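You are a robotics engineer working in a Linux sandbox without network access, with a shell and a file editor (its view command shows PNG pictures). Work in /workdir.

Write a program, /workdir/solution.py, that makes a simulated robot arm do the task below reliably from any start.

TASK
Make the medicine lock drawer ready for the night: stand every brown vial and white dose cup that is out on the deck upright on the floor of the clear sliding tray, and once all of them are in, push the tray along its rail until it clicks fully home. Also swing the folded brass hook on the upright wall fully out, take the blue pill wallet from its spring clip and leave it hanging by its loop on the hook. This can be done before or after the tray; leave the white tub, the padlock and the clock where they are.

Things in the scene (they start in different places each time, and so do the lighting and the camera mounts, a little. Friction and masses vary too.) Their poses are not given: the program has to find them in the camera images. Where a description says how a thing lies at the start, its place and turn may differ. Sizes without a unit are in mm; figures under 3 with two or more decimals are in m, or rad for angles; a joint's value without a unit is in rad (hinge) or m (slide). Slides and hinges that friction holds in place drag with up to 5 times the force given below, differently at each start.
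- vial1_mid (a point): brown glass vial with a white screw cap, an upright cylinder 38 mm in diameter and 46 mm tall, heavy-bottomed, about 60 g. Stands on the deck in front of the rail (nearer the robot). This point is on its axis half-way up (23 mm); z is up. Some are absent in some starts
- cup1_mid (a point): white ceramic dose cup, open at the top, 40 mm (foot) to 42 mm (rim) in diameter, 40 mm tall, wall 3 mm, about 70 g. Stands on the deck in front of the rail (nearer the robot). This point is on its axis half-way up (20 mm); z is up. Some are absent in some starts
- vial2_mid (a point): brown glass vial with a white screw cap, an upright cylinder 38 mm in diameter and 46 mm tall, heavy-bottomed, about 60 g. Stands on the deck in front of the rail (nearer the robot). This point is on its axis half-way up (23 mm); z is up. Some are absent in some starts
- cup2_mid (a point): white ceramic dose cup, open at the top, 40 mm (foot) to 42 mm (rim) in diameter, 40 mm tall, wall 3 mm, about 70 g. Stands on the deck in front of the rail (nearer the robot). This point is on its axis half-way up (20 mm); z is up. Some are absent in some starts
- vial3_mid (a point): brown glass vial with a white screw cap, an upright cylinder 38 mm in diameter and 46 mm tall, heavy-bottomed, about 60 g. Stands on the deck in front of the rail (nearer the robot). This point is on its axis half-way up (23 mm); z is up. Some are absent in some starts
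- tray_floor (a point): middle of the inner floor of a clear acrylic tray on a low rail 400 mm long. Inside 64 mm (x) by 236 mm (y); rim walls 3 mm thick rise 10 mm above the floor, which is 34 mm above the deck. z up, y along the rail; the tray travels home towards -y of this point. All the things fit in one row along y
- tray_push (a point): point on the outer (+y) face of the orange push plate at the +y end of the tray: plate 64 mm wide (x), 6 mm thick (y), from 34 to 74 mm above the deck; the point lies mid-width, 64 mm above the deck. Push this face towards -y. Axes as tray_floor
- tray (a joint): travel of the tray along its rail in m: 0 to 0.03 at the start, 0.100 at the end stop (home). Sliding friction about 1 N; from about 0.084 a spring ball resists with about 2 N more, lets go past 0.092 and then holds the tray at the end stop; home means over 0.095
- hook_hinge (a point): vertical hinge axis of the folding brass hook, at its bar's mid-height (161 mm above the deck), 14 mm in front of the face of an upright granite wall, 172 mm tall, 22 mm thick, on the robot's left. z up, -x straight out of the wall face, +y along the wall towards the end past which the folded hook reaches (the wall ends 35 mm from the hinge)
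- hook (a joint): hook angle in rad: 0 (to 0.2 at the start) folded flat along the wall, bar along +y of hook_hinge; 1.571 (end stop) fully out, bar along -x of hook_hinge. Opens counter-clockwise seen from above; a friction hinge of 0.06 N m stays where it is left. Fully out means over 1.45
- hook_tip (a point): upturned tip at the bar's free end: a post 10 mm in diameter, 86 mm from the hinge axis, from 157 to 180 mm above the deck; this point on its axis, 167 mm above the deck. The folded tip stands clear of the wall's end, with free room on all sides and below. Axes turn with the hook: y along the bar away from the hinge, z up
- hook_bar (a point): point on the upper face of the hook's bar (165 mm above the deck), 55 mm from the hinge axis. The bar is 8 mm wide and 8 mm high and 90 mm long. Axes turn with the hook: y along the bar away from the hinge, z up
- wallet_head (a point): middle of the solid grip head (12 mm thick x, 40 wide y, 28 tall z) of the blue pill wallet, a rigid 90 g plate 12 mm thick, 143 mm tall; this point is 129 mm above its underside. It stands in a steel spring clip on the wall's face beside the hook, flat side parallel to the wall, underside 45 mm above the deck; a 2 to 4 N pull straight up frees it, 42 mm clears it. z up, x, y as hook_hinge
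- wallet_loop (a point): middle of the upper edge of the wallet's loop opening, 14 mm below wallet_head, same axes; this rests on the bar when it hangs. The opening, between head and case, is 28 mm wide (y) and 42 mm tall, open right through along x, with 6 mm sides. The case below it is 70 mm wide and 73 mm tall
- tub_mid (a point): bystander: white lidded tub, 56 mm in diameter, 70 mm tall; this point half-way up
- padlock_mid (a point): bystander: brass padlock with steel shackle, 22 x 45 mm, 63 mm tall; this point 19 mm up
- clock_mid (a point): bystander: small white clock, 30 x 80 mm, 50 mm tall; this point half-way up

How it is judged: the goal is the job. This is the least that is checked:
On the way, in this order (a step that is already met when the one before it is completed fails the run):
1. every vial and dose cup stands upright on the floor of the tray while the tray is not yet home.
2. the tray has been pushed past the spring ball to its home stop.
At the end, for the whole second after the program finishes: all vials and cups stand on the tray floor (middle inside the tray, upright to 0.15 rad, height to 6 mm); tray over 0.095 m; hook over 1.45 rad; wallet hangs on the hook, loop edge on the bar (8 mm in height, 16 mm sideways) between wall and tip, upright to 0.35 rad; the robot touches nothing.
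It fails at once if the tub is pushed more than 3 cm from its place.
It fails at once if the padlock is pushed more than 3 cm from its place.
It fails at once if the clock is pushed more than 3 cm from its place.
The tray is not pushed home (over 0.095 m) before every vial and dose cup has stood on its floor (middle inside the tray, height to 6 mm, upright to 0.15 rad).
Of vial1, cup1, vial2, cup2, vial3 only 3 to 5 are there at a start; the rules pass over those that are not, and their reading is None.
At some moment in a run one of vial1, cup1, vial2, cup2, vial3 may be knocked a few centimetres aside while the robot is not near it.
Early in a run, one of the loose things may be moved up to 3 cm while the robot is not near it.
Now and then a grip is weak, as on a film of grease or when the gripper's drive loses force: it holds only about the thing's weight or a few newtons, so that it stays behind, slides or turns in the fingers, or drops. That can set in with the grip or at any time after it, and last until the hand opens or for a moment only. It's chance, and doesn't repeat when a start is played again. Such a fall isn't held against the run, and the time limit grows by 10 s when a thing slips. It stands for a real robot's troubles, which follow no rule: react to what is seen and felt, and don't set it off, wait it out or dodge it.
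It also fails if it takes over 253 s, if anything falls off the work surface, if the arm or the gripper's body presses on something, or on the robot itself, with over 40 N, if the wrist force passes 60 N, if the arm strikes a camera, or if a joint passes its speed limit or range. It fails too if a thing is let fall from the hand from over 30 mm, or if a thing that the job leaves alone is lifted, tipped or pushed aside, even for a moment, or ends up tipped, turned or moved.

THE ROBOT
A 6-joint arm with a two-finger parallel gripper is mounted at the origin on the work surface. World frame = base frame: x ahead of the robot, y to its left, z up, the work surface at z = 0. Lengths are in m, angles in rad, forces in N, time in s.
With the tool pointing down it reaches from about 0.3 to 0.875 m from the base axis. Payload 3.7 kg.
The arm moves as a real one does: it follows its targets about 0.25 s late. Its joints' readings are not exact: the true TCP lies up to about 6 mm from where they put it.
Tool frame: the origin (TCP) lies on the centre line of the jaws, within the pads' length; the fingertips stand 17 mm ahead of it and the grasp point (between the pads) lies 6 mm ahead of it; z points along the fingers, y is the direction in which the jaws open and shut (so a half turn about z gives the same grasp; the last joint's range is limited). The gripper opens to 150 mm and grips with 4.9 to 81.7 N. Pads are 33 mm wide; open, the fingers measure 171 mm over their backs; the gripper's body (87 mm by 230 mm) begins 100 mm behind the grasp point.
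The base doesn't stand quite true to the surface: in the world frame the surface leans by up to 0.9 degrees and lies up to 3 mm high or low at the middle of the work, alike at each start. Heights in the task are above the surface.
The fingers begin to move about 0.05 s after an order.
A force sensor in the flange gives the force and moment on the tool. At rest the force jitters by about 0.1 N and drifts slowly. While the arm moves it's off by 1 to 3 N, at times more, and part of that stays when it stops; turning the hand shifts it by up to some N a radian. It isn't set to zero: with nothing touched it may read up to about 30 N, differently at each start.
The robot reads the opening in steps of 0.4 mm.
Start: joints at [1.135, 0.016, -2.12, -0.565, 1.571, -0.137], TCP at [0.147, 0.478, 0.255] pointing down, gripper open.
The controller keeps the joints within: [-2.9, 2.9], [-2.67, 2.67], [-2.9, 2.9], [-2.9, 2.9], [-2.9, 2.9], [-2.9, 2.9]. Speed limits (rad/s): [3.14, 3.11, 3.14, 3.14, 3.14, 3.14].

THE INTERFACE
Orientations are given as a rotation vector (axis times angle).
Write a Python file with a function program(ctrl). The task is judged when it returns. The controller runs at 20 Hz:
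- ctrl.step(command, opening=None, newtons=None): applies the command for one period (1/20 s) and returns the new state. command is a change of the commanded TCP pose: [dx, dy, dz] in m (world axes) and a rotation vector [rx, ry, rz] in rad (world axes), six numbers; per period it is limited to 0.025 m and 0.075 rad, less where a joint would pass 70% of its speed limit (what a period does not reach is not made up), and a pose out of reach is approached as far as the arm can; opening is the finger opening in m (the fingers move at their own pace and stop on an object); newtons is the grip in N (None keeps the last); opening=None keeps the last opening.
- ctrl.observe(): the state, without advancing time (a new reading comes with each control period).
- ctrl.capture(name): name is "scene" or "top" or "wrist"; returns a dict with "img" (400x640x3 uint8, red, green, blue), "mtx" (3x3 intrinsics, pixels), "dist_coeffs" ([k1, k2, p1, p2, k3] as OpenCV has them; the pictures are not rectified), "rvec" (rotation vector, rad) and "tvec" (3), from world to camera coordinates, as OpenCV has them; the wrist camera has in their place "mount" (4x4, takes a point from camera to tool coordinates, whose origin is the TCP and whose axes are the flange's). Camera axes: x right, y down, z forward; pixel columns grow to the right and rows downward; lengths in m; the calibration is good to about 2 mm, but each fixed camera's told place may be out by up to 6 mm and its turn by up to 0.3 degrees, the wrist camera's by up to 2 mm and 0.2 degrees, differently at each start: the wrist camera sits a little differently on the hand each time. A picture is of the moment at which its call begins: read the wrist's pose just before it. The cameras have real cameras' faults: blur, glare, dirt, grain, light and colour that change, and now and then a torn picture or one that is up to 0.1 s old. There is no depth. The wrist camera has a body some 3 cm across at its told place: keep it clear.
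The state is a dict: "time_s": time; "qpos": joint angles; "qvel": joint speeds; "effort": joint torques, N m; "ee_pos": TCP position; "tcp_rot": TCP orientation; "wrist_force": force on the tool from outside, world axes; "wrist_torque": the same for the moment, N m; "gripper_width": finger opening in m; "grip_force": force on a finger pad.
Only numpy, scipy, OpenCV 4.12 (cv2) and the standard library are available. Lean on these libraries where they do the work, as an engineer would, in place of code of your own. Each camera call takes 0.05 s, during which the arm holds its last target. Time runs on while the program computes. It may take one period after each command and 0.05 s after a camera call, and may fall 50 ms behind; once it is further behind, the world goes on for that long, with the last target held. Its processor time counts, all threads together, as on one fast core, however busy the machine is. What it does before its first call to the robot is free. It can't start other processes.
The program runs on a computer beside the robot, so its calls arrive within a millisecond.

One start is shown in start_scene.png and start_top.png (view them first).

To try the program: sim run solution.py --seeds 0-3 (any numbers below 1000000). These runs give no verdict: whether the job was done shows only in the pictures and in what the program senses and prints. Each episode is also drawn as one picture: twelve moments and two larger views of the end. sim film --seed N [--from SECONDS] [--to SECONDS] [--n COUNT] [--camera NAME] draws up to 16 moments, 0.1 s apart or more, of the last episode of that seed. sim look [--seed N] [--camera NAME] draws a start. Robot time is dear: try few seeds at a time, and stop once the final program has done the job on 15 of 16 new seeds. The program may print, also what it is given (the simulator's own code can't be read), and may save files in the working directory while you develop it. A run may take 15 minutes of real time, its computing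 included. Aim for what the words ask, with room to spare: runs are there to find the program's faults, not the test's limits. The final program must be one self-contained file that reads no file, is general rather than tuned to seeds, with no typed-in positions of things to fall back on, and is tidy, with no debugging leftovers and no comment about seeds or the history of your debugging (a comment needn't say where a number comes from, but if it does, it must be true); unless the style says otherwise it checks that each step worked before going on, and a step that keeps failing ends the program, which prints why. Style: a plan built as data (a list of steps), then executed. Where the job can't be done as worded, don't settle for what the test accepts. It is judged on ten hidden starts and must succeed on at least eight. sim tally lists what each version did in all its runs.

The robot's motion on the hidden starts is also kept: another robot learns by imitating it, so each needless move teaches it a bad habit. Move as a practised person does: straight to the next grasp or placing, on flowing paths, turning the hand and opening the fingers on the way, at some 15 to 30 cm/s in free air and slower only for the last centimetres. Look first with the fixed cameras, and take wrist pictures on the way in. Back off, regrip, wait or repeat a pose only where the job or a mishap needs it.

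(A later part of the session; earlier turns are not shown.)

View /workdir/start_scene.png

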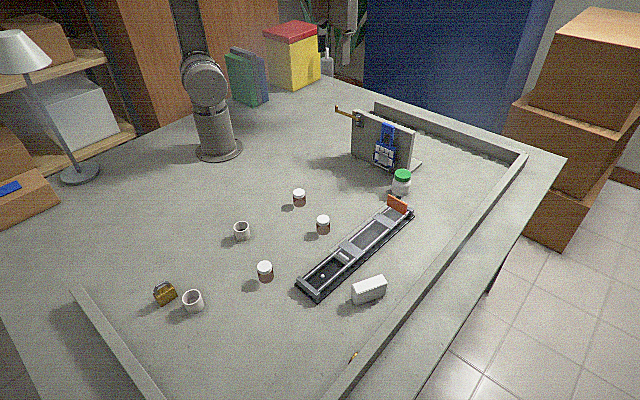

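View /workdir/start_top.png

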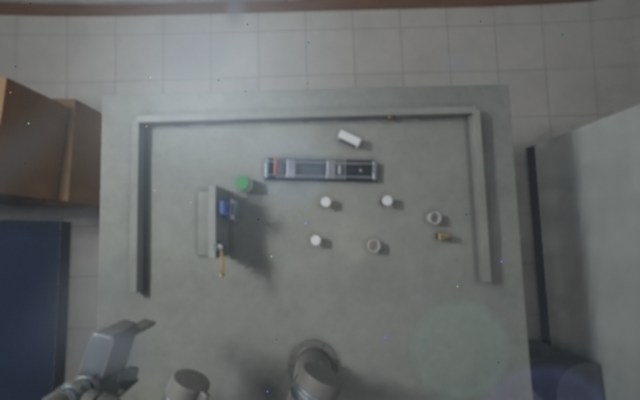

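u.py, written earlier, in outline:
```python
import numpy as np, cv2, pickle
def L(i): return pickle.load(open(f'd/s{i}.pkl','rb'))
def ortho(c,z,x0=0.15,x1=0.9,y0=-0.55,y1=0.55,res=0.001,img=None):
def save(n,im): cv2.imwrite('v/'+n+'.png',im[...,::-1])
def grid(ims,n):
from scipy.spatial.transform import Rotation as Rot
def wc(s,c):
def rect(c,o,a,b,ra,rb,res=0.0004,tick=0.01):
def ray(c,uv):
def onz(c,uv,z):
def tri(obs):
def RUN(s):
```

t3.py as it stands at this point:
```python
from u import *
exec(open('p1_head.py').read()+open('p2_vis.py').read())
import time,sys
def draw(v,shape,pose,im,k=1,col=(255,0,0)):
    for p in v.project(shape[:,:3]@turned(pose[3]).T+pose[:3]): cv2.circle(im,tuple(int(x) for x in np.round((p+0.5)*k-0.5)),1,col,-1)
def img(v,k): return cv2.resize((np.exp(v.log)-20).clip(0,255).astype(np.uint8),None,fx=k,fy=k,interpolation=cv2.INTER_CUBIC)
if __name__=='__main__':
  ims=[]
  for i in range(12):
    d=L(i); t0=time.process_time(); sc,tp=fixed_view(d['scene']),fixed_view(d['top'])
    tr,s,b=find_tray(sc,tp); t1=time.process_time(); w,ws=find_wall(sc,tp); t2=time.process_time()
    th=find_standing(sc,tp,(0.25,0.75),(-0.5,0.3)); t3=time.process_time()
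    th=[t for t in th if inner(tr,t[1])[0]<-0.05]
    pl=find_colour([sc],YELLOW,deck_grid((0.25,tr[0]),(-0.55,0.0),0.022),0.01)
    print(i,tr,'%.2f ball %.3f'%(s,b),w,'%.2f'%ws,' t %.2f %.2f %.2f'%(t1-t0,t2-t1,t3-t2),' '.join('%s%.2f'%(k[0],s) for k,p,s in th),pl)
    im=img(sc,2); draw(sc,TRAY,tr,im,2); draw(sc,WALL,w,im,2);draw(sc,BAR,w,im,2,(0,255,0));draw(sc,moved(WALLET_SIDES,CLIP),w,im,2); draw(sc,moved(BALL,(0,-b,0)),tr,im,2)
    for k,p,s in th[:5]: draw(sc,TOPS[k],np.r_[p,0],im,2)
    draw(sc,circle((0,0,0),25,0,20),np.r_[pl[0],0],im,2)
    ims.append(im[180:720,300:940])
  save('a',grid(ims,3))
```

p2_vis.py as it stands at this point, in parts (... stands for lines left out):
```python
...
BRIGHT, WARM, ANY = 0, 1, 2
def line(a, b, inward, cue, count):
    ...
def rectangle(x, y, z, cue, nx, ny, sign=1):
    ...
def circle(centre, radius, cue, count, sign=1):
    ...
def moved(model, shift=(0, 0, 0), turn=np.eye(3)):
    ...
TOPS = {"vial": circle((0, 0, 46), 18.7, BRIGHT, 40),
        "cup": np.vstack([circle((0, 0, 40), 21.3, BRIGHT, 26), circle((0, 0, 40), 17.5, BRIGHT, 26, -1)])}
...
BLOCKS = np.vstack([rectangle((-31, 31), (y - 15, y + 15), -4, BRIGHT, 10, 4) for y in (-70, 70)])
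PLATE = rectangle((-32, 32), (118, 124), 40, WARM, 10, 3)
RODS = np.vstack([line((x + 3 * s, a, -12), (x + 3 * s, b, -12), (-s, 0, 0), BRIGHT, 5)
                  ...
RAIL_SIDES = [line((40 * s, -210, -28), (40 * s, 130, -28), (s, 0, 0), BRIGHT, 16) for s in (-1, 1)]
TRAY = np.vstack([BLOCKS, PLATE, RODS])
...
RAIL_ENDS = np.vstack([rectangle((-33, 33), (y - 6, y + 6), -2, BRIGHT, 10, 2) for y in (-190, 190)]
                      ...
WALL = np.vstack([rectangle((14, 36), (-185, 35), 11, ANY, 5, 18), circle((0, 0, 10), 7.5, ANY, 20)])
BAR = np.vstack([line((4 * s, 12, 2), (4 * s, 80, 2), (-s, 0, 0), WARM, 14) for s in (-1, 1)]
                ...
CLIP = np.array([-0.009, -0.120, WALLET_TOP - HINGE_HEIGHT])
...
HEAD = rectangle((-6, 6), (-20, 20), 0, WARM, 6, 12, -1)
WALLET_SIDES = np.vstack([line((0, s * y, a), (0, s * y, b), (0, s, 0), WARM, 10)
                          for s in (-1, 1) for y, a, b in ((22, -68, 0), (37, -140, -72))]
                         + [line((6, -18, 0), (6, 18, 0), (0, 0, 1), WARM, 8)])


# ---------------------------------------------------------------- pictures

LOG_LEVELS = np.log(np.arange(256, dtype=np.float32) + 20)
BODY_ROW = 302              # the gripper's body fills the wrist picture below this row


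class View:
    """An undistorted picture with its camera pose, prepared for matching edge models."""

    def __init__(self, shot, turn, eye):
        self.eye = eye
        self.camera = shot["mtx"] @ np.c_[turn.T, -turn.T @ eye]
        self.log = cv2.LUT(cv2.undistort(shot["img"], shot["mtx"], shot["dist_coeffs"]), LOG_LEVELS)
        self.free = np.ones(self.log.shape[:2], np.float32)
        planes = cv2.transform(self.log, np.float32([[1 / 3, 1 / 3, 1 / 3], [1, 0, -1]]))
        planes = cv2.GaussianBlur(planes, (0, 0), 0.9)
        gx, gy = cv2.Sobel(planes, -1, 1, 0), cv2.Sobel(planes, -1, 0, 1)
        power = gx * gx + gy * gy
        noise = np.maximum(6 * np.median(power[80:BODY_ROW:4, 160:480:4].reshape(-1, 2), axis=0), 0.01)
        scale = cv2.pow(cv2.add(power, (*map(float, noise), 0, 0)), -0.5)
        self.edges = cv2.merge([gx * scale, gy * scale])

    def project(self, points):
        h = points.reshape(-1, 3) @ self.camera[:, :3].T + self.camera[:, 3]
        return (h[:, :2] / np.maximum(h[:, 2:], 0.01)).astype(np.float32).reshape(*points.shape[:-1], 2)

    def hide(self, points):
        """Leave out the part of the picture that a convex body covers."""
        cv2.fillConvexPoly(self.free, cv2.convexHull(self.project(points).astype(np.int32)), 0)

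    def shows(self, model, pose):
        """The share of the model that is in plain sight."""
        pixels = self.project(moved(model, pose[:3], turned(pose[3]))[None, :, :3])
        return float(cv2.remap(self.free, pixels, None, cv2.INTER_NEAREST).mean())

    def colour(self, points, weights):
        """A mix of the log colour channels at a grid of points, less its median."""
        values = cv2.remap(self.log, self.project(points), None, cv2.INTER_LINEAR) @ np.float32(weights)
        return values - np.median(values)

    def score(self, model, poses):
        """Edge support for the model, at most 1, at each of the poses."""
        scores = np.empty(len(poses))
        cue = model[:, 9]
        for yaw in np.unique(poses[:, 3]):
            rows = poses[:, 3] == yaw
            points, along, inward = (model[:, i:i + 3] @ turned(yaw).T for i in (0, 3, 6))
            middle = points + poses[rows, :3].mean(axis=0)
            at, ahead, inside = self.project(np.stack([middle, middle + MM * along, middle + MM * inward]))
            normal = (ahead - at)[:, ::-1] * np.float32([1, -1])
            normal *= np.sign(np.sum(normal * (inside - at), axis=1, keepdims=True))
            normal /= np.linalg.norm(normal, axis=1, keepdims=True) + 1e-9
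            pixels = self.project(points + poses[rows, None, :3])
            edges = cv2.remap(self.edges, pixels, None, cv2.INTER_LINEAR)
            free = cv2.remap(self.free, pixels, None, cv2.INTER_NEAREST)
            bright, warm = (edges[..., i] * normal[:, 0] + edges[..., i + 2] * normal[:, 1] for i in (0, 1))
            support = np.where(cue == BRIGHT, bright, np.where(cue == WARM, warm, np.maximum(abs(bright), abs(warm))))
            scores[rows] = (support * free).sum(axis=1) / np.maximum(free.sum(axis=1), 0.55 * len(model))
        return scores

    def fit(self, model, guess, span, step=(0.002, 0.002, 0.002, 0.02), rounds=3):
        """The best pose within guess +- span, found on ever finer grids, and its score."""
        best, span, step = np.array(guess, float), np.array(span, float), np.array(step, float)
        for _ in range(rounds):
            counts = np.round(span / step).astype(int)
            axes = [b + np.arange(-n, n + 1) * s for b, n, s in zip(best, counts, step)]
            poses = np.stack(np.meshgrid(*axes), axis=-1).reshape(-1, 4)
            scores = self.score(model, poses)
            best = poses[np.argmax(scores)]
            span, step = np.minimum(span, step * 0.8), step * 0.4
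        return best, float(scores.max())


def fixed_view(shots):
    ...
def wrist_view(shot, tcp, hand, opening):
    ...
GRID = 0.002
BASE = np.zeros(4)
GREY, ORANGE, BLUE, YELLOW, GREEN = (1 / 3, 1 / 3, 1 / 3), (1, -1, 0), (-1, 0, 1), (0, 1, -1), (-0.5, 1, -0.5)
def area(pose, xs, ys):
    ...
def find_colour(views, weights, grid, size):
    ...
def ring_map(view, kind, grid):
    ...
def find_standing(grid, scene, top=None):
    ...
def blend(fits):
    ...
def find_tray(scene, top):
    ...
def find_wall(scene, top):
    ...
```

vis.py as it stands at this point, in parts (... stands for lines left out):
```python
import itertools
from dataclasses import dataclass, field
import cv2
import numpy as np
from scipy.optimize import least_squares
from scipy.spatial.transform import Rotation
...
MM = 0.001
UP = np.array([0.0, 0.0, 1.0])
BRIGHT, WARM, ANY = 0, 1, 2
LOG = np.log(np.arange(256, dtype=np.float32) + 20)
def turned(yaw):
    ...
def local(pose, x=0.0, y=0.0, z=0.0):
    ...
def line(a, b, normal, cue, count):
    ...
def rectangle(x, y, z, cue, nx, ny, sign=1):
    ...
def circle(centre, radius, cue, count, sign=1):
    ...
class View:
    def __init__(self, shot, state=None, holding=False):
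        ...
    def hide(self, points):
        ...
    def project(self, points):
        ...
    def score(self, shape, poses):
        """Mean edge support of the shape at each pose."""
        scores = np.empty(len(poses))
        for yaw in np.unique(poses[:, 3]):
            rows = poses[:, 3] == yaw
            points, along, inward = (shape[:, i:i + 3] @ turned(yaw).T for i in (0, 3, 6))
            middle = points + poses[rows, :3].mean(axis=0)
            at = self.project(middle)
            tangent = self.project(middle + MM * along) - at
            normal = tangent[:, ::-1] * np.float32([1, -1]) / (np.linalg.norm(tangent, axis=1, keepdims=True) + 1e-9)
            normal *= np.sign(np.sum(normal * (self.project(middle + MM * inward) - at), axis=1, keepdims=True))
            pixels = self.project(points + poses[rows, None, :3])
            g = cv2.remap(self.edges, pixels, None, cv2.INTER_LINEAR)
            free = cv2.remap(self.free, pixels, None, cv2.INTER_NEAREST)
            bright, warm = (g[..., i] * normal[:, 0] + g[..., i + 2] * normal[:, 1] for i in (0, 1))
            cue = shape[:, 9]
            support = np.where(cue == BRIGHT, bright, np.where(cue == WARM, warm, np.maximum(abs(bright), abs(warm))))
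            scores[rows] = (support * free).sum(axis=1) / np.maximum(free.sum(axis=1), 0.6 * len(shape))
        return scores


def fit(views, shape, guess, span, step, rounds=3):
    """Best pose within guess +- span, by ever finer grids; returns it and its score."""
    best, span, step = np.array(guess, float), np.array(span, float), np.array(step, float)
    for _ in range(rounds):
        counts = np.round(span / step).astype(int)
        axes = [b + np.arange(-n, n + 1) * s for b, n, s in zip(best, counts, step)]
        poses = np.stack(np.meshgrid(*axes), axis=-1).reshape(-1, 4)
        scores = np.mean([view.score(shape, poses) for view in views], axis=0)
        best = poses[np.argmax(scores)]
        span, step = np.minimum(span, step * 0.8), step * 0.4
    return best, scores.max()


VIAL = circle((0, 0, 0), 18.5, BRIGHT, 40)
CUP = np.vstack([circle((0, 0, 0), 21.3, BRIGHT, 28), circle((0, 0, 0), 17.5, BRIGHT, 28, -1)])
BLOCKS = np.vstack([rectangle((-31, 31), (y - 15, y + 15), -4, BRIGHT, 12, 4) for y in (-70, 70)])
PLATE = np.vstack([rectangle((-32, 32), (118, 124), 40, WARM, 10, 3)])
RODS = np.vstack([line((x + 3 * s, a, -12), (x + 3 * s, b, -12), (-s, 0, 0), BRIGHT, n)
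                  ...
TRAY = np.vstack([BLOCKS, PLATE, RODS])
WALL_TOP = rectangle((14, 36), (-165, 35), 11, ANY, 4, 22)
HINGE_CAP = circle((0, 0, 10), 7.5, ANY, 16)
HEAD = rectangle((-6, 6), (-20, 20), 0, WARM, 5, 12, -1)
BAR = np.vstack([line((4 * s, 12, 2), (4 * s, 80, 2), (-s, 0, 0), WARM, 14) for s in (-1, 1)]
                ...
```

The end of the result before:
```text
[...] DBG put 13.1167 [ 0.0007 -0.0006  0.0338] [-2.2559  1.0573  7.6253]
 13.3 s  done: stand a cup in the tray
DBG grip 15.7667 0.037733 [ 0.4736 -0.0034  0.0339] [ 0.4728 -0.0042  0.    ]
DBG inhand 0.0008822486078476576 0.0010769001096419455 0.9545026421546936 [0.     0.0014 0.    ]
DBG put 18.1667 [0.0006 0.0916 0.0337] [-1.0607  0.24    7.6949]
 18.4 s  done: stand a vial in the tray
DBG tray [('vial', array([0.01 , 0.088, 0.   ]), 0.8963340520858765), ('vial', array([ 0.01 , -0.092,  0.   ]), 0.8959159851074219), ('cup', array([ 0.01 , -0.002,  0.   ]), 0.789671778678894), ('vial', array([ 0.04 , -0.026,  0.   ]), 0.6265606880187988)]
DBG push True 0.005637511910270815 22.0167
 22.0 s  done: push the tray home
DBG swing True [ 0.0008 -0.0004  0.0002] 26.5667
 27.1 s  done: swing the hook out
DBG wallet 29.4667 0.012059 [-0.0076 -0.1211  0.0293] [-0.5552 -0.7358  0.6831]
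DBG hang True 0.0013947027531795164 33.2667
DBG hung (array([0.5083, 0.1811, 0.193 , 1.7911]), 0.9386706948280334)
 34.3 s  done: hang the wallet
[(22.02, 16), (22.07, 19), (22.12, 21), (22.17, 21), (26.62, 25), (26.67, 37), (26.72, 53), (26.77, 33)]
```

```bash
cd /workdir; cat >> u.py <<'E'
def near(r,t,n='wrist',crop=None):
    tt,im=min([(st['time_s'],c['img']) for nn,st,c in r['pics'] if nn==n],key=lambda w:abs(w[0]-t)); im=im.copy()
    if crop: x,y,k=crop; im=cv2.resize(im[y:y+400//k,x:x+640//k],(640,400),interpolation=cv2.INTER_CUBIC)
    cv2.putText(im,'%.2f'%tt,(5,20),0,0.6,(255,0,0),2); return im
def trace(r,t0,t1):
    f0=None
    for st,c,op in r['steps']:
        if t0<=st['time_s']<=t1:
            if f0 is None: f0=st['wrist_force']
            print('%.2f'%st['time_s'],(st['ee_pos']*1e3).round(1),(c[:3]*1e3).round(1),(st['wrist_force']-f0).round(1),'%.1f %.1f'%(st['gripper_width']*1e3,st['grip_force']))
E
python3 -c "
from u import *
r2,r4,r7,r8=RUN(2),RUN(4),RUN(7),RUN(8)
trace(r2,37.3,38.4);print();trace(r8,26,26.9);print();trace(r2,18.3,19.2);print();trace(r7,6.8,7.7);print();trace(r8,21.3,22.4)
print(*[o for o in r7['out'][:30]],sep='\n')
save('a',grid([near(r4,5),near(r4,11.65),near(r4,8.2,'scene'),near(r7,4.77),near(r7,6.9),near(r7,13.7,'scene'),near(r7,23),near(r2,18.5),near(r2,30,'scene',(200,200,3))],3))
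"
```

View /workdir/v/a.png

```text
37.33 [437.  260.3 163.3] [ 1.5 -0.4  0. ] [0. 0. 0.] 0.4 2.4
37.38 [440.  258.8 163.3] [ 1.  -0.2  0. ] [-0.4  1.  -0.6] 0.4 2.4
37.42 [442.6 257.8 163.3] [ 0.6 -0.1  0. ] [ 0.3  1.3 -1.2] 0.4 2.3
37.48 [444.9 257.  163.3] [ 0.6 -0.1  0. ] [ 0.9  1.1 -1.7] 0.4 2.3
37.52 [446.7 256.4 163.3] [ 0.6 -0.1  0. ] [ 0.7  0.3 -1.3] 0.4 2.3
37.58 [448.3 256.  163.3] [ 0.6 -0.1  0. ] [ 1.2 -0.1 -1. ] 0.4 2.3
37.62 [449.7 255.7 163.3] [ 0.6 -0.1  0. ] [ 0.8 -1.  -1. ] 0.4 2.3
37.67 [450.8 255.5 163.3] [ 0.6 -0.1  0. ] [ 0.4 -1.1 -1.4] 0.4 2.3
37.73 [451.7 255.3 163.3] [ 0.6 -0.1  0. ] [ 0.1 -1.3 -1.8] 0.4 2.3
37.77 [452.5 255.1 163.2] [ 0.6 -0.1  0. ] [ 0.7 -1.6 -1.2] 0.4 2.3
37.83 [453.2 255.  163.2] [ 0.6 -0.1  0. ] [ 0.8 -1.4 -1.1] 0.4 2.4
37.88 [453.8 254.9 163.2] [ 0.6 -0.1  0. ] [ 0.1 -1.6 -0.7] 0.4 2.4
37.92 [454.5 254.8 163.2] [ 0.6 -0.1  0. ] [-0.6 -2.  -0.1] 0.4 2.9
37.98 [455.  254.7 163.2] [ 0.6 -0.1  0. ] [-1.3 -1.8  0.7] 0.4 3.2
38.02 [455.4 254.7 163.1] [ 0.6 -0.1  0. ] [-7.8 -2.8  5. ] 0.4 6.4
38.08 [455.6 254.7 163. ] [-2.2  0.2  0.1] [-14.6  -5.   12.2] 0.4 10.0
38.12 [455.7 253.3 162.7] [-4.   0.3  0.3] [-32.5 -24.   31.7] 4.3 18.8
38.17 [455.5 251.  162. ] [-2.5  0.2  1.3] [-30.  -27.9  23.4] 10.9 17.8
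38.23 [454.9 251.9 161.7] [-0.8  0.1  3.4] [ 2.8 -0.7 -0.1] 19.5 1.1
38.27 [454.9 253.1 162.5] [0.  0.1 6.2] [ 1.3 -3.9 -1.4] 28.0 2.0
38.33 [454.7 253.8 164. ] [0.  0.1 9. ] [ 5.6  0.5 -0.5] 35.8 0.0
38.38 [453.9 254.3 166.3] [ 0.   0.1 10.8] [ 6.1  0.7 -0.5] 38.5 0.0

26.02 [474.3 183.9 164.5] [ 1.   0.1 -0. ] [0. 0. 0.] 0.4 1.7
26.07 [477.  183.7 164.5] [ 0.6  0.1 -0. ] [-0.1  0.2 -0.4] 0.4 1.6
26.12 [479.1 183.6 164.4] [ 0.6  0.1 -0. ] [-0.4  0.6 -0.8] 0.4 1.6
26.17 [480.8 183.6 164.2] [ 0.6  0.1 -0. ] [-0.4  0.6 -0.9] 0.4 1.5
26.22 [482.2 183.6 164.2] [ 0.6  0.1 -0. ] [-0.1  0.9 -1.6] 0.4 1.5
26.27 [483.3 183.6 164.2] [ 0.6  0.1 -0. ] [-0.1  0.5 -1.7] 0.4 1.5
26.32 [484.1 183.7 164.2] [ 0.6  0.1 -0. ] [-0.2  0.7 -1.8] 0.4 1.5
26.37 [484.9 183.8 164.1] [ 0.6  0.1 -0. ] [-0.   0.8 -2.2] 0.4 1.6
26.42 [485.6 183.8 164.1] [ 0.6  0.1 -0. ] [-0.7  0.4 -1.9] 0.4 1.8
26.47 [486.3 183.9 164.1] [ 0.6  0.1 -0. ] [-1.4  0.2 -1.4] 0.4 2.1
26.52 [487.  184.  164.1] [ 0.6  0.1 -0. ] [-1.5  0.2 -1.7] 0.4 2.1
26.57 [487.3 184.  164. ] [ 0.6  0.1 -0. ] [-11.7  -2.1   6.9] 0.4 7.5
26.62 [487.5 184.1 163.8] [-2.2 -0.1  0.1] [-19.6  -4.7  14.1] 0.4 11.6
26.67 [487.9 182.5 163.8] [-3.9 -0.5  0.2] [-24.6 -17.6  21.5] 4.3 15.7
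26.72 [488.6 179.4 163.8] [-2.4 -0.6  1.3] [-28.6 -32.5  29.8] 11.3 19.7
26.77 [488.8 176.6 163.7] [-0.7 -0.1  3.4] [-13.4 -30.    6.3] 19.5 11.7
26.82 [487.1 180.9 163.5] [0.  0.1 6.2] [ 3.3  0.8 -4.3] 28.0 0.0
26.87 [486.4 182.4 164.6] [0.  0.1 9. ] [ 3.8 -0.8 -3.8] 35.8 0.0

18.39 [ 678.  -187.3  118.3] [ -3.1  -0.3 -11. ] [0. 0. 0.] 37.7 14.0
18.44 [ 678.6 -187.1  114.3] [-0.  -0.1 -5.5] [-0.1  0.6  0.5] 37.7 14.0
18.54 [ 678.6 -187.   105.4] [ -0.   -0.1 -10.4] [-0.1  0.5 -0.1] 37.7 14.0
18.59 [ 677.7 -186.7  100. ] [-0.  -0.1 -4.1] [-0.5  0.4 -0.5] 37.7 14.0
18.64 [ 677.2 -186.5   94.8] [-0. -0. -3.] [-0.2  0.6  0.3] 37.7 14.0
18.69 [ 677.  -186.4   89.5] [-0.  -0.  -2.2] [ 0.2 -0.1  0.7] 37.7 14.0
18.74 [ 676.8 -186.4   84.3] [-0.  -0.  -1.4] [ 0.2  1.2 -0.2] 37.7 14.0
18.79 [ 676.6 -186.3   79.6] [-0.  -0.  -0.8] [-0.   0.8  0.1] 37.7 14.0
18.84 [ 676.4 -186.3   75.7] [-0.  -0.  -0.6] [ 0.3  0.4 -0.7] 37.7 14.0
18.89 [ 676.4 -186.2   72.9] [-0.  -0.  -0.6] [-0.2  0.6 -0.6] 37.7 14.0
18.94 [ 677.  -186.5   71.5] [-0.  -0.  -0.5] [-1.9  1.7 13.2] 37.7 14.0
18.99 [ 678.  -187.    71.6] [0.3 0.5 3.2] [-3.   2.2 13.1] 37.7 14.0
19.04 [ 677.8 -187.    70.4] [0.3 0.5 3.2] [-0.1  0.1  1. ] 41.6 0.0
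19.09 [ 677.1 -186.7   68.9] [0. 0. 0.] [-0.3 -0.  -0.2] 48.6 0.0
19.14 [ 677.  -186.7   68.7] [0.  0.  0.2] [-0.3  0.2  0.7] 56.8 0.0

6.87 [ 613.9 -254.8  119. ] [ -0.   -0.2 -11. ] [0. 0. 0.] 37.7 14.0
6.92 [ 614.5 -255.3  115.4] [-0.  -0.1 -5.5] [ 0.3 -0.2 -0.3] 37.7 14.0
7.02 [ 615.8 -256.3  106.6] [ -0.   -0.1 -10.4] [ 0.5 -0.   0.2] 37.7 14.0
7.07 [ 615.6 -256.4  101.2] [-0.  -0.1 -4.1] [-0.1 -0.3 -0.4] 37.7 14.0
7.12 [ 615.6 -256.5   95.9] [-0. -0. -3.] [ 0.4 -0.3 -0.2] 37.7 14.0
7.17 [ 615.6 -256.7   90.6] [-0.  -0.  -2.2] [ 0.3 -0.3 -0.6] 37.7 14.0
7.22 [ 615.5 -256.7   85.3] [-0.  -0.  -1.4] [ 0.6 -0.1 -0.4] 37.7 14.0
7.27 [ 615.3 -256.7   80.5] [-0.  -0.  -0.8] [ 0.6 -0.1 -0.4] 37.7 14.0
7.32 [ 615.2 -256.8   76.7] [-0.  -0.  -0.6] [ 0.8  0.1 -0.6] 37.7 14.0
7.37 [ 615.2 -256.9   73.9] [-0.  -0.  -0.6] [-2.4  2.   6.2] 37.7 14.0
7.42 [ 616.7 -257.7   73.8] [-0.1  0.4  3.6] [-2.6  1.7 14.8] 37.7 14.0
7.47 [ 616.6 -257.6   72.5] [-0.1  0.4  3.6] [ 1.  -0.6  0.5] 41.6 0.0
7.52 [ 615.8 -257.2   70.7] [0. 0. 0.] [ 0.5 -0.  -0.3] 48.6 0.0
7.57 [ 615.5 -257.    70.3] [0.  0.  0.2] [ 0.6 -0.6  0.1] 56.8 0.0
7.67 [ 615.3 -256.9   71.6] [0.  0.1 4.1] [ 0.5  0.  -0.2] 65.0 0.0

21.32 [576.  -88.9  72.9] [-0.3 -3.9  0.1] [0. 0. 0.] 0.4 1.0
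21.37 [575.7 -92.9  73. ] [-0.2 -3.5  0. ] [-0.7  0.2 -0.2] 0.4 1.0
21.42 [575.5 -96.9  73. ] [-0.2 -2.8  0. ] [ 0.1 -0.1 -0.7] 0.4 1.0
21.47 [ 575.2 -100.8   73. ] [-0.1 -2.1  0. ] [-0.2 -0.5 -0.6] 0.4 1.0
21.52 [ 575.1 -103.9   73. ] [-0.1 -1.6  0. ] [-2.4  3.8  2.5] 0.4 3.2
21.57 [ 574.8 -107.    73.1] [-0.1 -1.1  0. ] [-1.7  2.4  1.6] 0.4 2.3
21.62 [ 574.6 -110.2   73.2] [-0.  -0.7  0. ] [-0.9  0.4 -0.7] 0.4 1.3
21.67 [ 574.4 -113.2   73.2] [-0.  -0.6  0. ] [ 0.5 -1.1 -1.4] 0.4 0.4
21.72 [ 574.4 -115.6   73.4] [-0.  -0.6  0. ] [ 1.  -2.5 -1.4] 0.4 0.0
21.77 [ 574.5 -117.3   73.5] [-0.  -0.6  0. ] [ 1.4 -2.3 -1.5] 0.4 0.1
21.82 [ 574.4 -118.2   73.5] [-0.  -0.6  0. ] [ 1.2  0.  -0.1] 0.4 1.0
21.87 [ 574.4 -118.4   73.5] [-0.  -0.6  0. ] [-0.9  3.6  2.7] 0.4 2.8
21.92 [ 574.5 -118.5   73.5] [-0.  -0.6  0. ] [-2.2  6.8  5.5] 0.4 4.4
21.97 [ 574.5 -118.5   73.5] [-0.  -0.6  0. ] [-2.7  9.   7.2] 0.4 5.5
22.02 [ 574.5 -118.5   73.5] [-0.  -0.6  0. ] [-4.1 11.2  9.6] 0.4 6.6
22.07 [ 574.5 -118.6   73.5] [0.5 3.6 0.3] [-5.6 13.7 11.3] 0.4 7.7
22.12 [ 574.5 -118.6   73.4] [0.6 5.6 0.3] [-6.2 14.6 12.3] 0.4 8.3
22.17 [ 574.5 -118.6   73.4] [0.2 3.4 0.6] [-6.2 13.9 12.9] 0.4 8.1
22.22 [ 574.5 -118.5   73.4] [0.1 1.6 2.5] [-2.7  7.3  7.1] 0.4 5.0
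22.27 [ 574.5 -118.4   73.5] [0.  0.2 5. ] [ 1.3 -0.5  0.3] 0.4 0.9
22.32 [ 574.2 -117.6   73.5] [-0.2  0.6  7.5] [ 1.2 -3.2 -1.8] 0.4 0.0
22.37 [ 573.9 -115.7   74.3] [-0.9  2.1  9.1] [ 1.8 -2.8 -2.7] 0.4 0.0
DBG survey [ 0.6171 -0.1619  0.034  -0.0475] 0.08936749017987189 [0.5112 0.3125 0.161  1.6034] [('vial', array([ 0.4868, -0.0376,  0.    ]), 0.96), ('vial', array([ 0.4327, -0.0811,  0.    ]), 0.95), ('cup', array([ 0.4293, -0.3632,  0.    ]), 0.9), ('cup', array([ 0.4959, -0.1842,  0.    ]), 0.87)]
DBG sight 2.82 n40 [489.6091 -44.3953   0.       0.    ] 0.98 v0.27 [0.3744 0.0345 0.1595]
DBG sight 2.97 n40 [489.9291 -44.3953   0.       0.    ] 0.98 v0.24 [0.3905 0.0018 0.1468]
DBG sight 3.12 n40 [434.6853 -85.8765   0.       0.    ] 0.95 v0.24 [ 0.4062 -0.0289  0.1357]
DBG sight 3.27 n40 [439.1653 -92.0365   0.       0.    ] 0.99 v0.20 [ 0.4203 -0.0569  0.1251]
DBG sight 3.42 n40 [438.3653 -93.7165   0.       0.    ] 0.96 v0.11 [ 0.4287 -0.0745  0.1186]
DBG sight 3.57 n40 [435.5653 -88.0365   0.       0.    ] 0.92 v0.06 [ 0.4342 -0.0839  0.1169]
DBG sight 3.72 n40 [436.7653 -90.0365   0.       0.    ] 0.87 v0.04 [ 0.4378 -0.0895  0.1153]
DBG sight 3.87 n40 [435.5653 -87.7165   0.       0.    ] 0.82 v0.08 [ 0.4391 -0.0908  0.107 ]
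DBG sight 4.02 n40 [435.0853 -88.1965   0.       0.    ] 0.59 v0.14 [ 0.4381 -0.0902  0.0893]
DBG grip 4.7667 0.037733 [ 0.4377 -0.0897  0.0339] [ 0.4368 -0.09    0.    ]
DBG inhand -0.0005000021879475777 -0.0009188147983553719 0.5833451747894287 [0. 0. 0.]
DBG held [ 1.7901 -1.9021 -0.0014] 14.000110924243927
DBG sight 6.17 n122 [ 620.5777 -167.5946   34.       -0.0475] 0.89 v0.27 [ 0.5315 -0.1764  0.1256]
DBG held [ 2.4133 -4.2445 -0.0077] 14.00005504488945
DBG sight 6.32 n122 [ 619.6977 -167.2746   34.       -0.0475] 0.83 v0.24 [ 0.56   -0.203   0.1258]
DBG held [4.6545 4.4764 0.0124] 13.999584317207336
DBG sight 6.47 n122 [ 619.2177 -167.2746   34.       -0.0475] 0.83 v0.24 [ 0.5859 -0.2277  0.1257]
DBG held [ 4.2429 -4.2506 -0.008 ] 13.999997824430466
DBG held [ 4.5918 -2.6371 -0.0015] 14.000311195850372
DBG held [ 5.4809 -4.2687  0.0099] 14.00018110871315
DBG put 7.3667 [-0.0003 -0.0907  0.0383] [-3.0626  1.8277  6.5767]
  7.6 s  done: stand a vial in the tray
DBG sight 8.87 n52 [ 421.2952 -369.2334    0.        0.    ] 0.45 v0.23 [ 0.4739 -0.3379  0.1154]
DBG sight 9.02 n52 [ 423.2952 -372.1134    0.        0.    ] 0.81 v0.18 [ 0.4474 -0.3526  0.1154]
DBG sight 9.17 n52 [ 427.7752 -369.7934    0.        0.    ] 0.88 v0.06 [ 0.4349 -0.3599  0.1157]
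DBG sight 9.32 n52 [ 427.7752 -369.4734    0.        0.    ] 0.92 v0.04 [ 0.4299 -0.3641  0.1156]
DBG sight 9.47 n52 [ 427.7752 -369.7934    0.        0.    ] 0.95 v0.02 [ 0.427  -0.3678  0.1157]
DBG sight 9.62 n52 [ 427.4552 -369.4734    0.        0.    ] 0.95 v0.02 [ 0.4277 -0.3691  0.115 ]
DBG sight 9.77 n52 [ 427.4552 -369.4734    0.        0.    ] 0.88 v0.08 [ 0.4288 -0.3702  0.1067]
```

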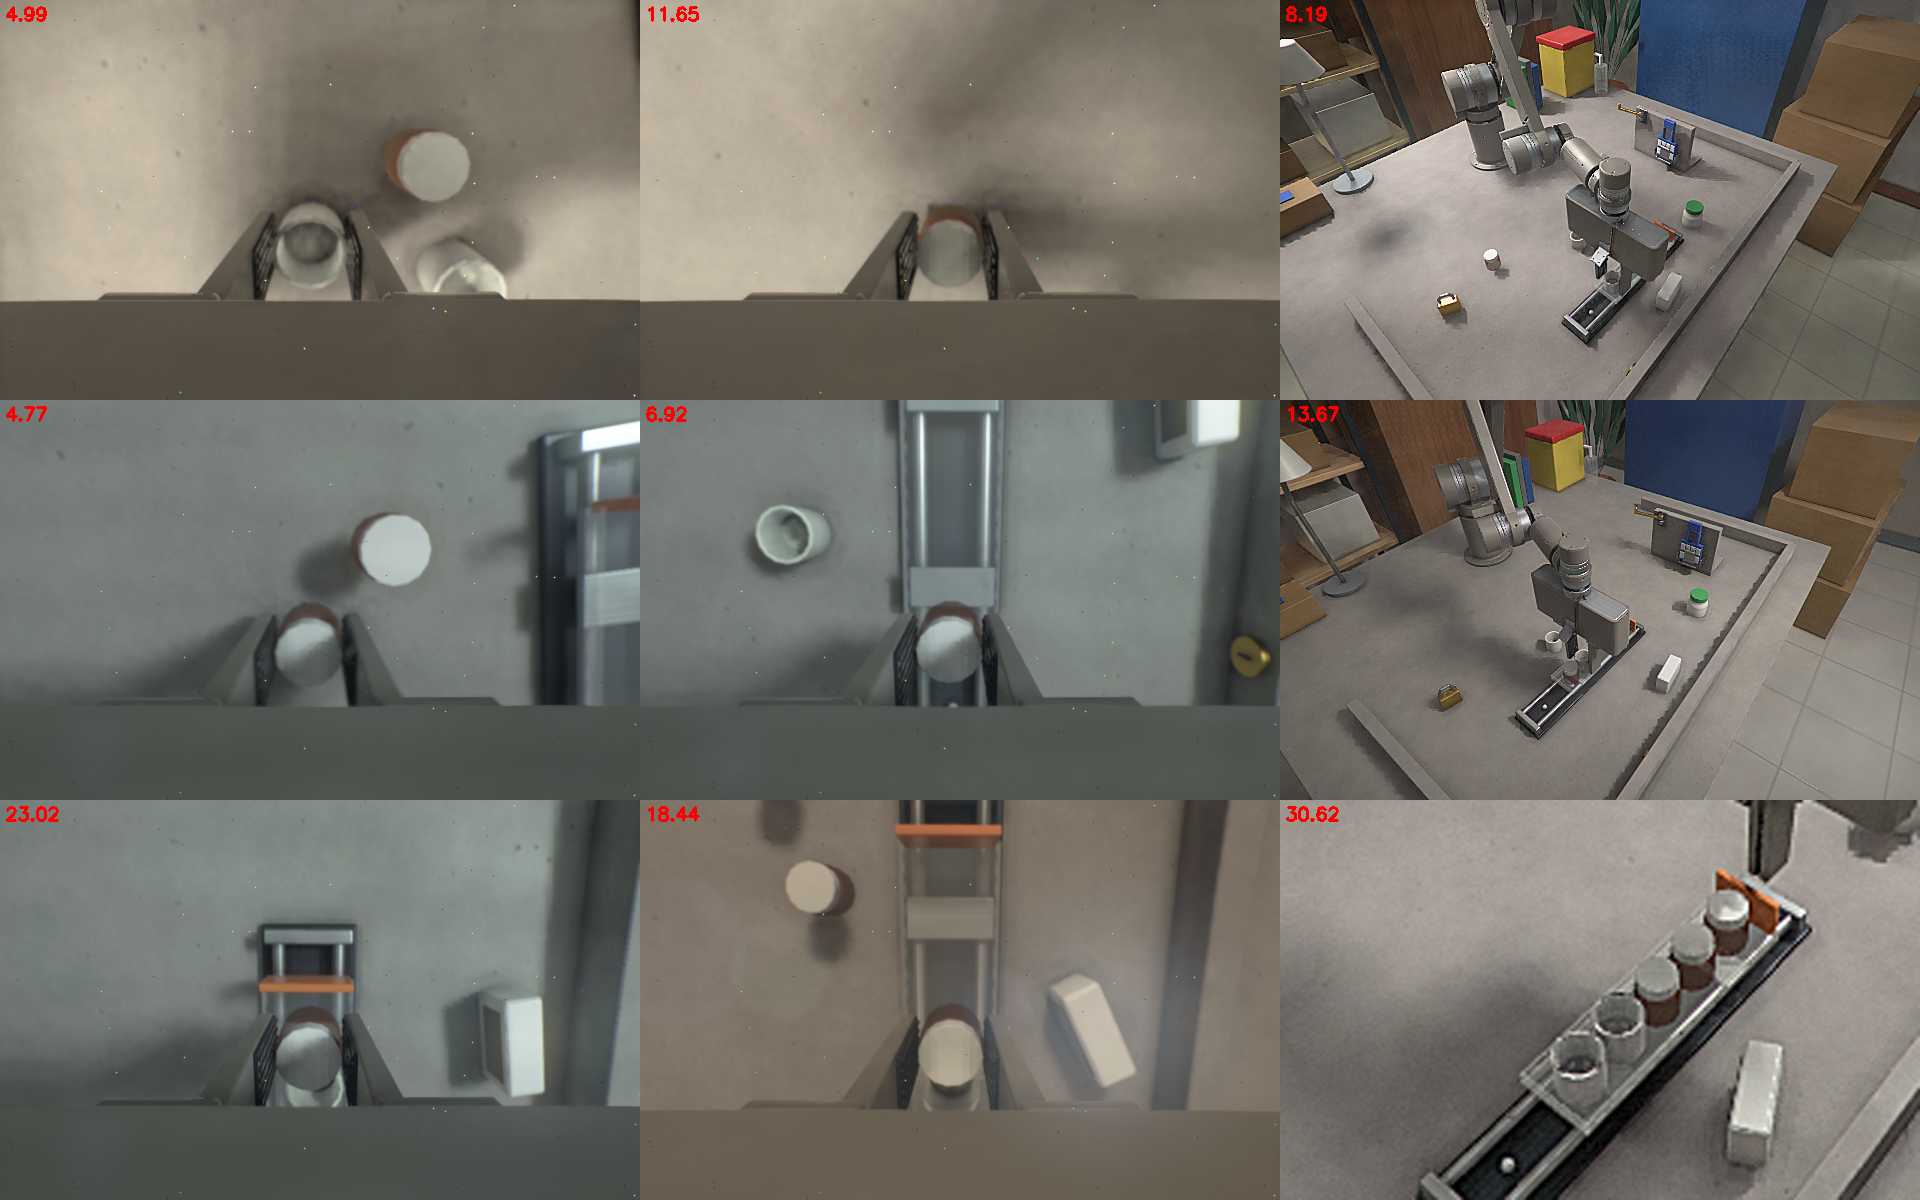

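```bash
cd /workdir; cat > t5.py <<'E'
from t3 import *
ims=[];
def pad(w,top=-17,tip=17):
    out=[]
    for s in (-1,1):
        y=s*w/2
        out+=[line((-15,y,tip),(15,y,tip),(0,0,1),BRIGHT,10), line((-16.5,y,top+3),(-16.5,y,tip-2),(-1,0,0),BRIGHT,8),
              line((16.5,y+s*3,top+3),(16.5,y+s*3,tip-2),(0,s,0),BRIGHT,8),line((16.5,y+s*10.5,0),(16.5,y+s*10.5,tip-2),(0,s,0),ANY,6),line((16.5,y+2*s,tip),(16.5,y+s*9,tip),(0,0,1),ANY,3)]
    return np.vstack(out)
for i in range(12):
    d=L(i); c=dict(d['wrist'][0]); M=c['mount']; c['img']=cv2.medianBlur(c['img'],3)
    v=View(c,M[:3,:3],M[:3,3]); m=pad(d['s']['gripper_width']*1e3)
    p,s=v.fit(m,np.zeros(4),(.004,.004,.004,0),(.001,.001,.001,1))
    print(i,p*1e3,s)
    im=img(v,4); draw(v,m,p,im,4); ims.append(np.hstack([im[800:1260,440:820],im[800:1260,1700:2080]]))
save('a',grid(ims[:6],2))
E
python3 t5.py; python3 -c "
from u import *
print(*[o for o in RUN(2)['out'] if 'held' in o or 'put' in o],sep='\n')"
```

View /workdir/v/a.png

```text
0 [-0.76  0.16 -2.32  0.  ] 0.9371967911720276
1 [-0.76 -1.84 -1.08  0.  ] 0.8838995695114136
2 [-1.   -0.24 -1.48  0.  ] 0.9314377903938293
3 [ 0.4 -0.4 -2.   0. ] 0.9495084285736084
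4 [ 1.24 -0.44 -0.64  0.  ] 0.9482901692390442
5 [ 2.   -0.16 -1.84  0.  ] 0.9597940444946289
6 [ 0.6   0.24 -3.44  0.  ] 0.9138811230659485
7 [-0.16 -0.56 -2.68  0.  ] 0.9246577620506287
8 [ 0.16 -1.16 -2.32  0.  ] 0.9456474184989929
9 [ 0.6   0.56 -2.44  0.  ] 0.9283841848373413
10 [-1.   -2.16 -0.16  0.  ] 0.8828322291374207
11 [-1.    0.24 -1.4   0.  ] 0.9630472660064697
DBG held [1.2121 0.7816 0.002 ] 14.001284663099796
DBG held [1.2125 0.781  0.002 ] 14.001079677000234
DBG held [1.212  0.7816 0.0016] 14.001317697620834
DBG held [1.2125 0.7809 0.0014] 14.001556628572871
DBG held [1.533  0.7748 0.0013] 14.001185991182865
DBG held [1.2124 0.781  0.0018] 14.0010256991809
DBG held [1.532  0.7768 0.0024] 14.001462515734602
DBG held [1.5317 0.7773 0.0025] 14.001636776592932
DBG put 8.4417 [ 0.0009 -0.0901  0.0337] [-0.5468  0.0302  4.3601]
DBG held [ 1.1861 -0.8205 -0.0025] 14.000628664989563
DBG held [ 0.7921 -0.4929 -0.0016] 14.000683826343447
DBG held [ 1.1871 -0.819  -0.0009] 14.000950453155383
DBG held [ 1.1875 -0.8185 -0.0011] 14.001072966539141
DBG held [ 0.5425 -1.1286 -0.0023] 14.000918796655242
DBG held [ 0.7874 -0.8124  0.002 ] 14.001299470037338
DBG put 13.4417 [ 0.0006 -0.0455  0.0339] [-2.0303  0.353   6.4389]
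DBG held [ 1.196  -0.2593  0.0016] 4.314486309885979
DBG held [2.5057 1.6414 0.008 ] 13.99995356798172
DBG held [2.3509 1.9636 0.008 ] 13.999902606010437
DBG held [2.6652 1.6397 0.0085] 13.999926298856735
DBG held [ 1.9923 -0.5109  0.0021] 14.000076055526733
DBG held [1.7107 1.9738 0.0037] 13.9999620616436
DBG put 18.9417 [0.0002 0.0003 0.037 ] [-1.8468  0.8158 13.452 ]
DBG held [ 0.7925 -0.4923  0.0006] 13.999549895524979
DBG held [ 0.788  -0.8119 -0.0022] 13.999574929475784
DBG held [ 1.1079 -0.8166 -0.0024] 13.999574482440948
DBG held [ 1.1925 -0.4984 -0.0008] 13.999555259943008
DBG held [ 1.5123 -0.5037 -0.0002] 13.999518603086472
DBG held [ 1.1925 -0.4984  0.0005] 13.999497592449188
DBG held [0.8071 0.468  0.0014] 13.999466747045517
DBG put 23.7417 [0.0006 0.0457 0.0337] [-0.7964  0.4659  6.2485]
DBG held [0.8056 0.3886 0.0024] 13.999541848897934
DBG held [0.811  0.7076 0.0033] 13.998968750238419
DBG held [0.8111 0.7075 0.0027] 13.999229371547699
DBG held [ 0.8722 -0.4941 -0.0003] 13.99919182062149
DBG held [0.8863 0.3859 0.0019] 13.99922713637352
DBG held [1.23   1.9817 0.0012] 13.999184668064117
DBG held [0.8858 0.3869 0.0017] 13.999294191598892
DBG put 29.025 [0.0008 0.0916 0.0337] [-1.7065 -0.0245  5.6708]
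```

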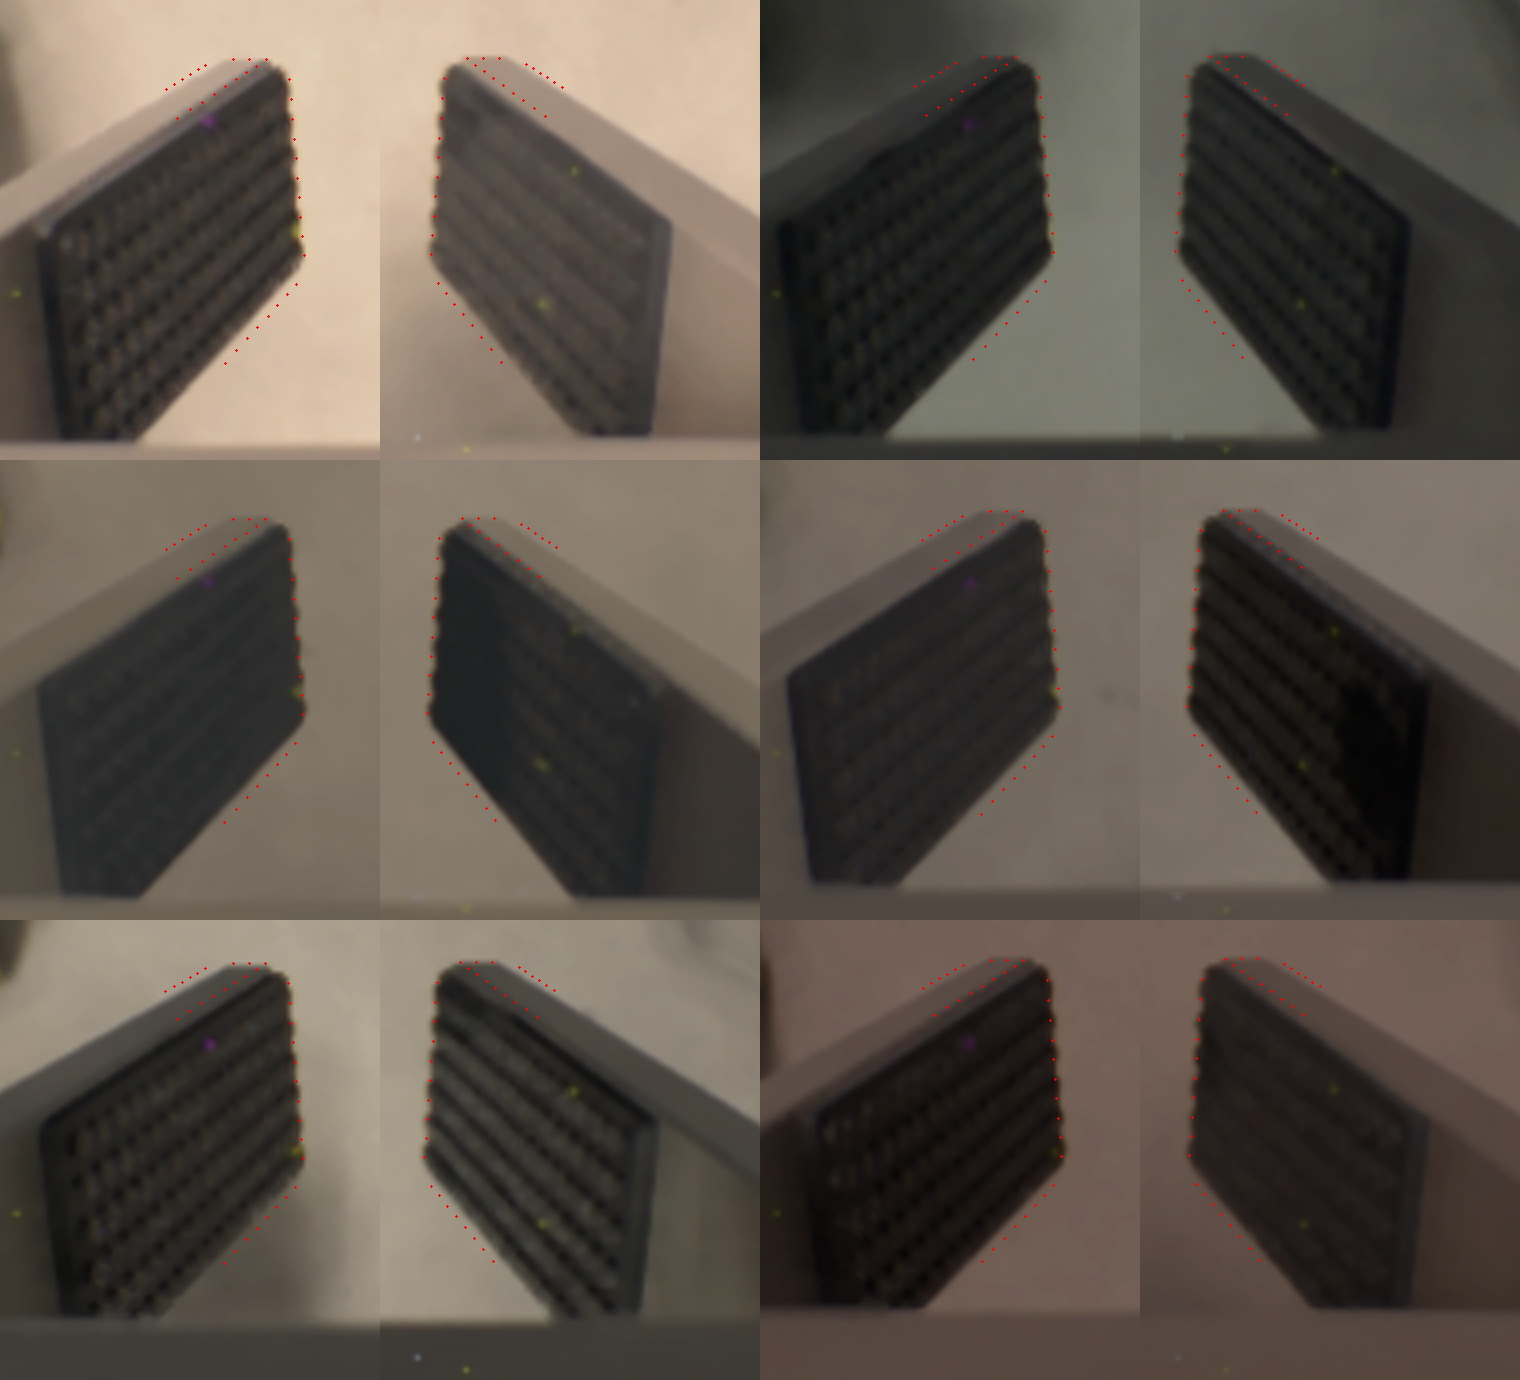

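```bash
cd /workdir; python3 - <<'E'
s=open('p2_vis.py').read()
s=s.replace('''        scale = cv2.pow(cv2.add(power, (*map(float, noise), 0, 0)), -0.5)
        self.edges = cv2.merge([gx * scale, gy * scale])
''','''        power = cv2.add(power, (*map(float, noise), 0, 0))
        # Broad edges are easy to find; crisp ones, scaled by the strongest slope nearby, are exact.
        scales = (cv2.pow(p, -0.5) for p in (power, cv2.dilate(power, np.ones((5, 5), np.uint8))))
        self.broad, self.crisp = (cv2.merge([gx * scale, gy * scale]) for scale in scales)
''')
a=s.index('    def shows(');b=s.index('    def colour(')
s=s[:a]+'''    def shows(self, model, pose):
        """How many samples in plain sight pin the model down in its least known direction."""
        pixels = self.project(moved(model, pose[:3], turned(pose[3]))[None, :, :3])
        inward = model[cv2.remap(self.free, pixels, None, cv2.INTER_NEAREST)[0] > 0, 6:8]
        return float(np.linalg.eigvalsh(inward.T @ inward)[0])

'''+s[b:]
s=s.replace('def score(self, model, poses):','def score(self, model, poses, crisp=False):').replace('cv2.remap(self.edges, pixels','cv2.remap(self.crisp if crisp else self.broad, pixels')
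s=s.replace('''        scores = np.empty(len(poses))
''','''        sums, counts = np.empty(len(poses)), np.empty(len(poses))
''').replace('''            scores[rows] = (support * free).sum(axis=1) / np.maximum(free.sum(axis=1), 0.55 * len(model))
        return scores
''','''            sums[rows], counts[rows] = (support * free).sum(axis=1), free.sum(axis=1)
        return sums / np.maximum(counts, max(0.8 * np.median(counts), 16))
''')
s=s.replace('''        for _ in range(rounds):
''','''        for level in range(rounds):
''').replace('''            scores = self.score(model, poses)
            best = poses[np.argmax(scores)]
            span, step = np.minimum(span, step * 0.8), step * 0.4
        return best, float(scores.max())''','''            best = poses[np.argmax(self.score(model, poses, crisp=level > 0))]
            span, step = np.minimum(span, step * 0.8), step * 0.4
        return best, float(self.score(model, best[None])[0])''').replace('BODY_ROW = 302 ','BODY_ROW = 294 ')
open('p2_vis.py','w').write(s)
E
cat > t5.py <<'E'
from t3 import *
ims=[];
def pad(w,h=14.5,tip=17,f=14.5):
    out=[]
    for s in (-1,1):
        y=s*w/2
        out+=[line((-12,y,tip),(12,y,tip),(0,0,1),BRIGHT,10), line((-h,y,-12),(-h,y,14),(-1,0,0),BRIGHT,10),
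              line((f,y+s*10.5,4),(f,y+s*10.5,15),(0,s,0),ANY,5),line((f,y+4*s,tip),(f,y+s*9,tip),(0,0,1),ANY,4)]
    return np.vstack(out)
V=[]
for i in range(12):
    d=L(i); c=dict(d['wrist'][0]); M=c['mount']; c['img']=cv2.medianBlur(c['img'],3)
    V.append(View(c,M[:3,:3],M[:3,3]))
for h,tip,f in itertools.product((13,14,15),(15,16,17),(14,15,16.5)):
    m=pad(150.1,h,tip,f); P=np.array([v.fit(m,np.zeros(4),(.004,.004,.004,0),(.001,.001,.001,1))[0] for v in V])
    print(h,tip,f,P.mean(0)*1e3,P.std(0)*1e3,np.mean([v.score(m,p[None],True) for v,p in zip(V,P)]))
E
python3 t5.py
```

```text
13 15 14 [-0.7367 -0.43    0.0033  0.    ] [1.3249 0.7228 0.9816 0.    ] 0.7241534803105497
13 15 15 [-0.53   -0.4567 -0.08    0.    ] [1.0412 0.7102 0.9617 0.    ] 0.7169551356085416
13 15 16.5 [-0.8867 -0.4067  0.0133  0.    ] [0.8501 0.6934 0.9489 0.    ] 0.8307414164488344
13 16 14 [-0.6267 -0.4733 -0.7933  0.    ] [1.3231 0.7273 1.0443 0.    ] 0.71075492069639
13 16 15 [-0.48   -0.4733 -0.7933  0.    ] [1.1262 0.6889 1.0585 0.    ] 0.7007761275631257
13 16 16.5 [-0.9167 -0.4233 -0.8933  0.    ] [0.8597 0.6828 1.0571 0.    ] 0.8241620666679296
13 17 14 [-0.6133 -0.4333 -1.8767  0.    ] [1.2664 0.7207 1.1037 0.    ] 0.7128990765275627
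13 17 15 [-0.4533 -0.4767 -1.7167  0.    ] [1.1353 0.7184 1.0113 0.    ] 0.6974039735465213
13 17 16.5 [-0.89   -0.4367 -1.84    0.    ] [0.8517 0.668  1.1005 0.    ] 0.8244822271938982
14 15 14 [ 0.4333 -0.43   -0.18    0.    ] [1.0876 0.7412 0.9027 0.    ] 0.7241093317667643
14 15 15 [ 0.2867 -0.4233  0.04    0.    ] [0.9061 0.7134 0.9067 0.    ] 0.7950797738700078
14 15 16.5 [-0.35 -0.43 -0.01  0.  ] [0.8225 0.6812 1.0028 0.    ] 0.8458594508554743
14 16 14 [ 0.53   -0.44   -0.9633  0.    ] [1.053  0.7505 0.9811 0.    ] 0.7088497808609886
14 16 15 [ 0.2733 -0.4067 -0.8967  0.    ] [0.9134 0.6835 0.8842 0.    ] 0.792744000752767
14 16 16.5 [-0.3933 -0.4267 -0.77    0.    ] [0.8507 0.7137 0.9063 0.    ] 0.8398725465796458
14 17 14 [ 0.51   -0.4567 -2.04    0.    ] [1.083  0.7346 0.9806 0.    ] 0.7092685589845152
14 17 15 [ 0.2867 -0.41   -1.9033  0.    ] [0.9149 0.6894 0.732  0.    ] 0.7893239273422066
14 17 16.5 [-0.3367 -0.4367 -1.8567  0.    ] [0.8294 0.6859 1.0499 0.    ] 0.8432054245608976
15 15 14 [ 1.3633 -0.4233 -0.0433  0.    ] [0.8896 0.7134 0.9557 0.    ] 0.799701608460525
15 15 15 [ 0.8867 -0.42    0.1133  0.    ] [0.8427 0.7173 0.7259 0.    ] 0.844808923787084
15 15 16.5 [ 0.19   -0.4267  0.17    0.    ] [0.8002 0.7201 1.0472 0.    ] 0.7760758071110166
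15 16 14 [ 1.3367 -0.42   -0.76    0.    ] [0.8814 0.7078 0.8943 0.    ] 0.7942870074305043
15 16 15 [ 0.9133 -0.42   -0.95    0.    ] [0.8701 0.7173 0.7403 0.    ] 0.8490837195823931
15 16 16.5 [ 0.1667 -0.4233 -0.7033  0.    ] [0.7914 0.7203 1.1149 0.    ] 0.7734606896323718
15 17 14 [ 1.31   -0.4133 -1.8967  0.    ] [0.8995 0.6952 0.7997 0.    ] 0.7966841884043024
15 17 15 [ 0.86   -0.4033 -1.9     0.    ] [0.8506 0.6933 0.7256 0.    ] 0.8456500206870593
15 17 16.5 [ 0.1967 -0.4533 -1.76    0.    ] [0.8016 0.7074 0.9961 0.    ] 0.7765699967570688
```

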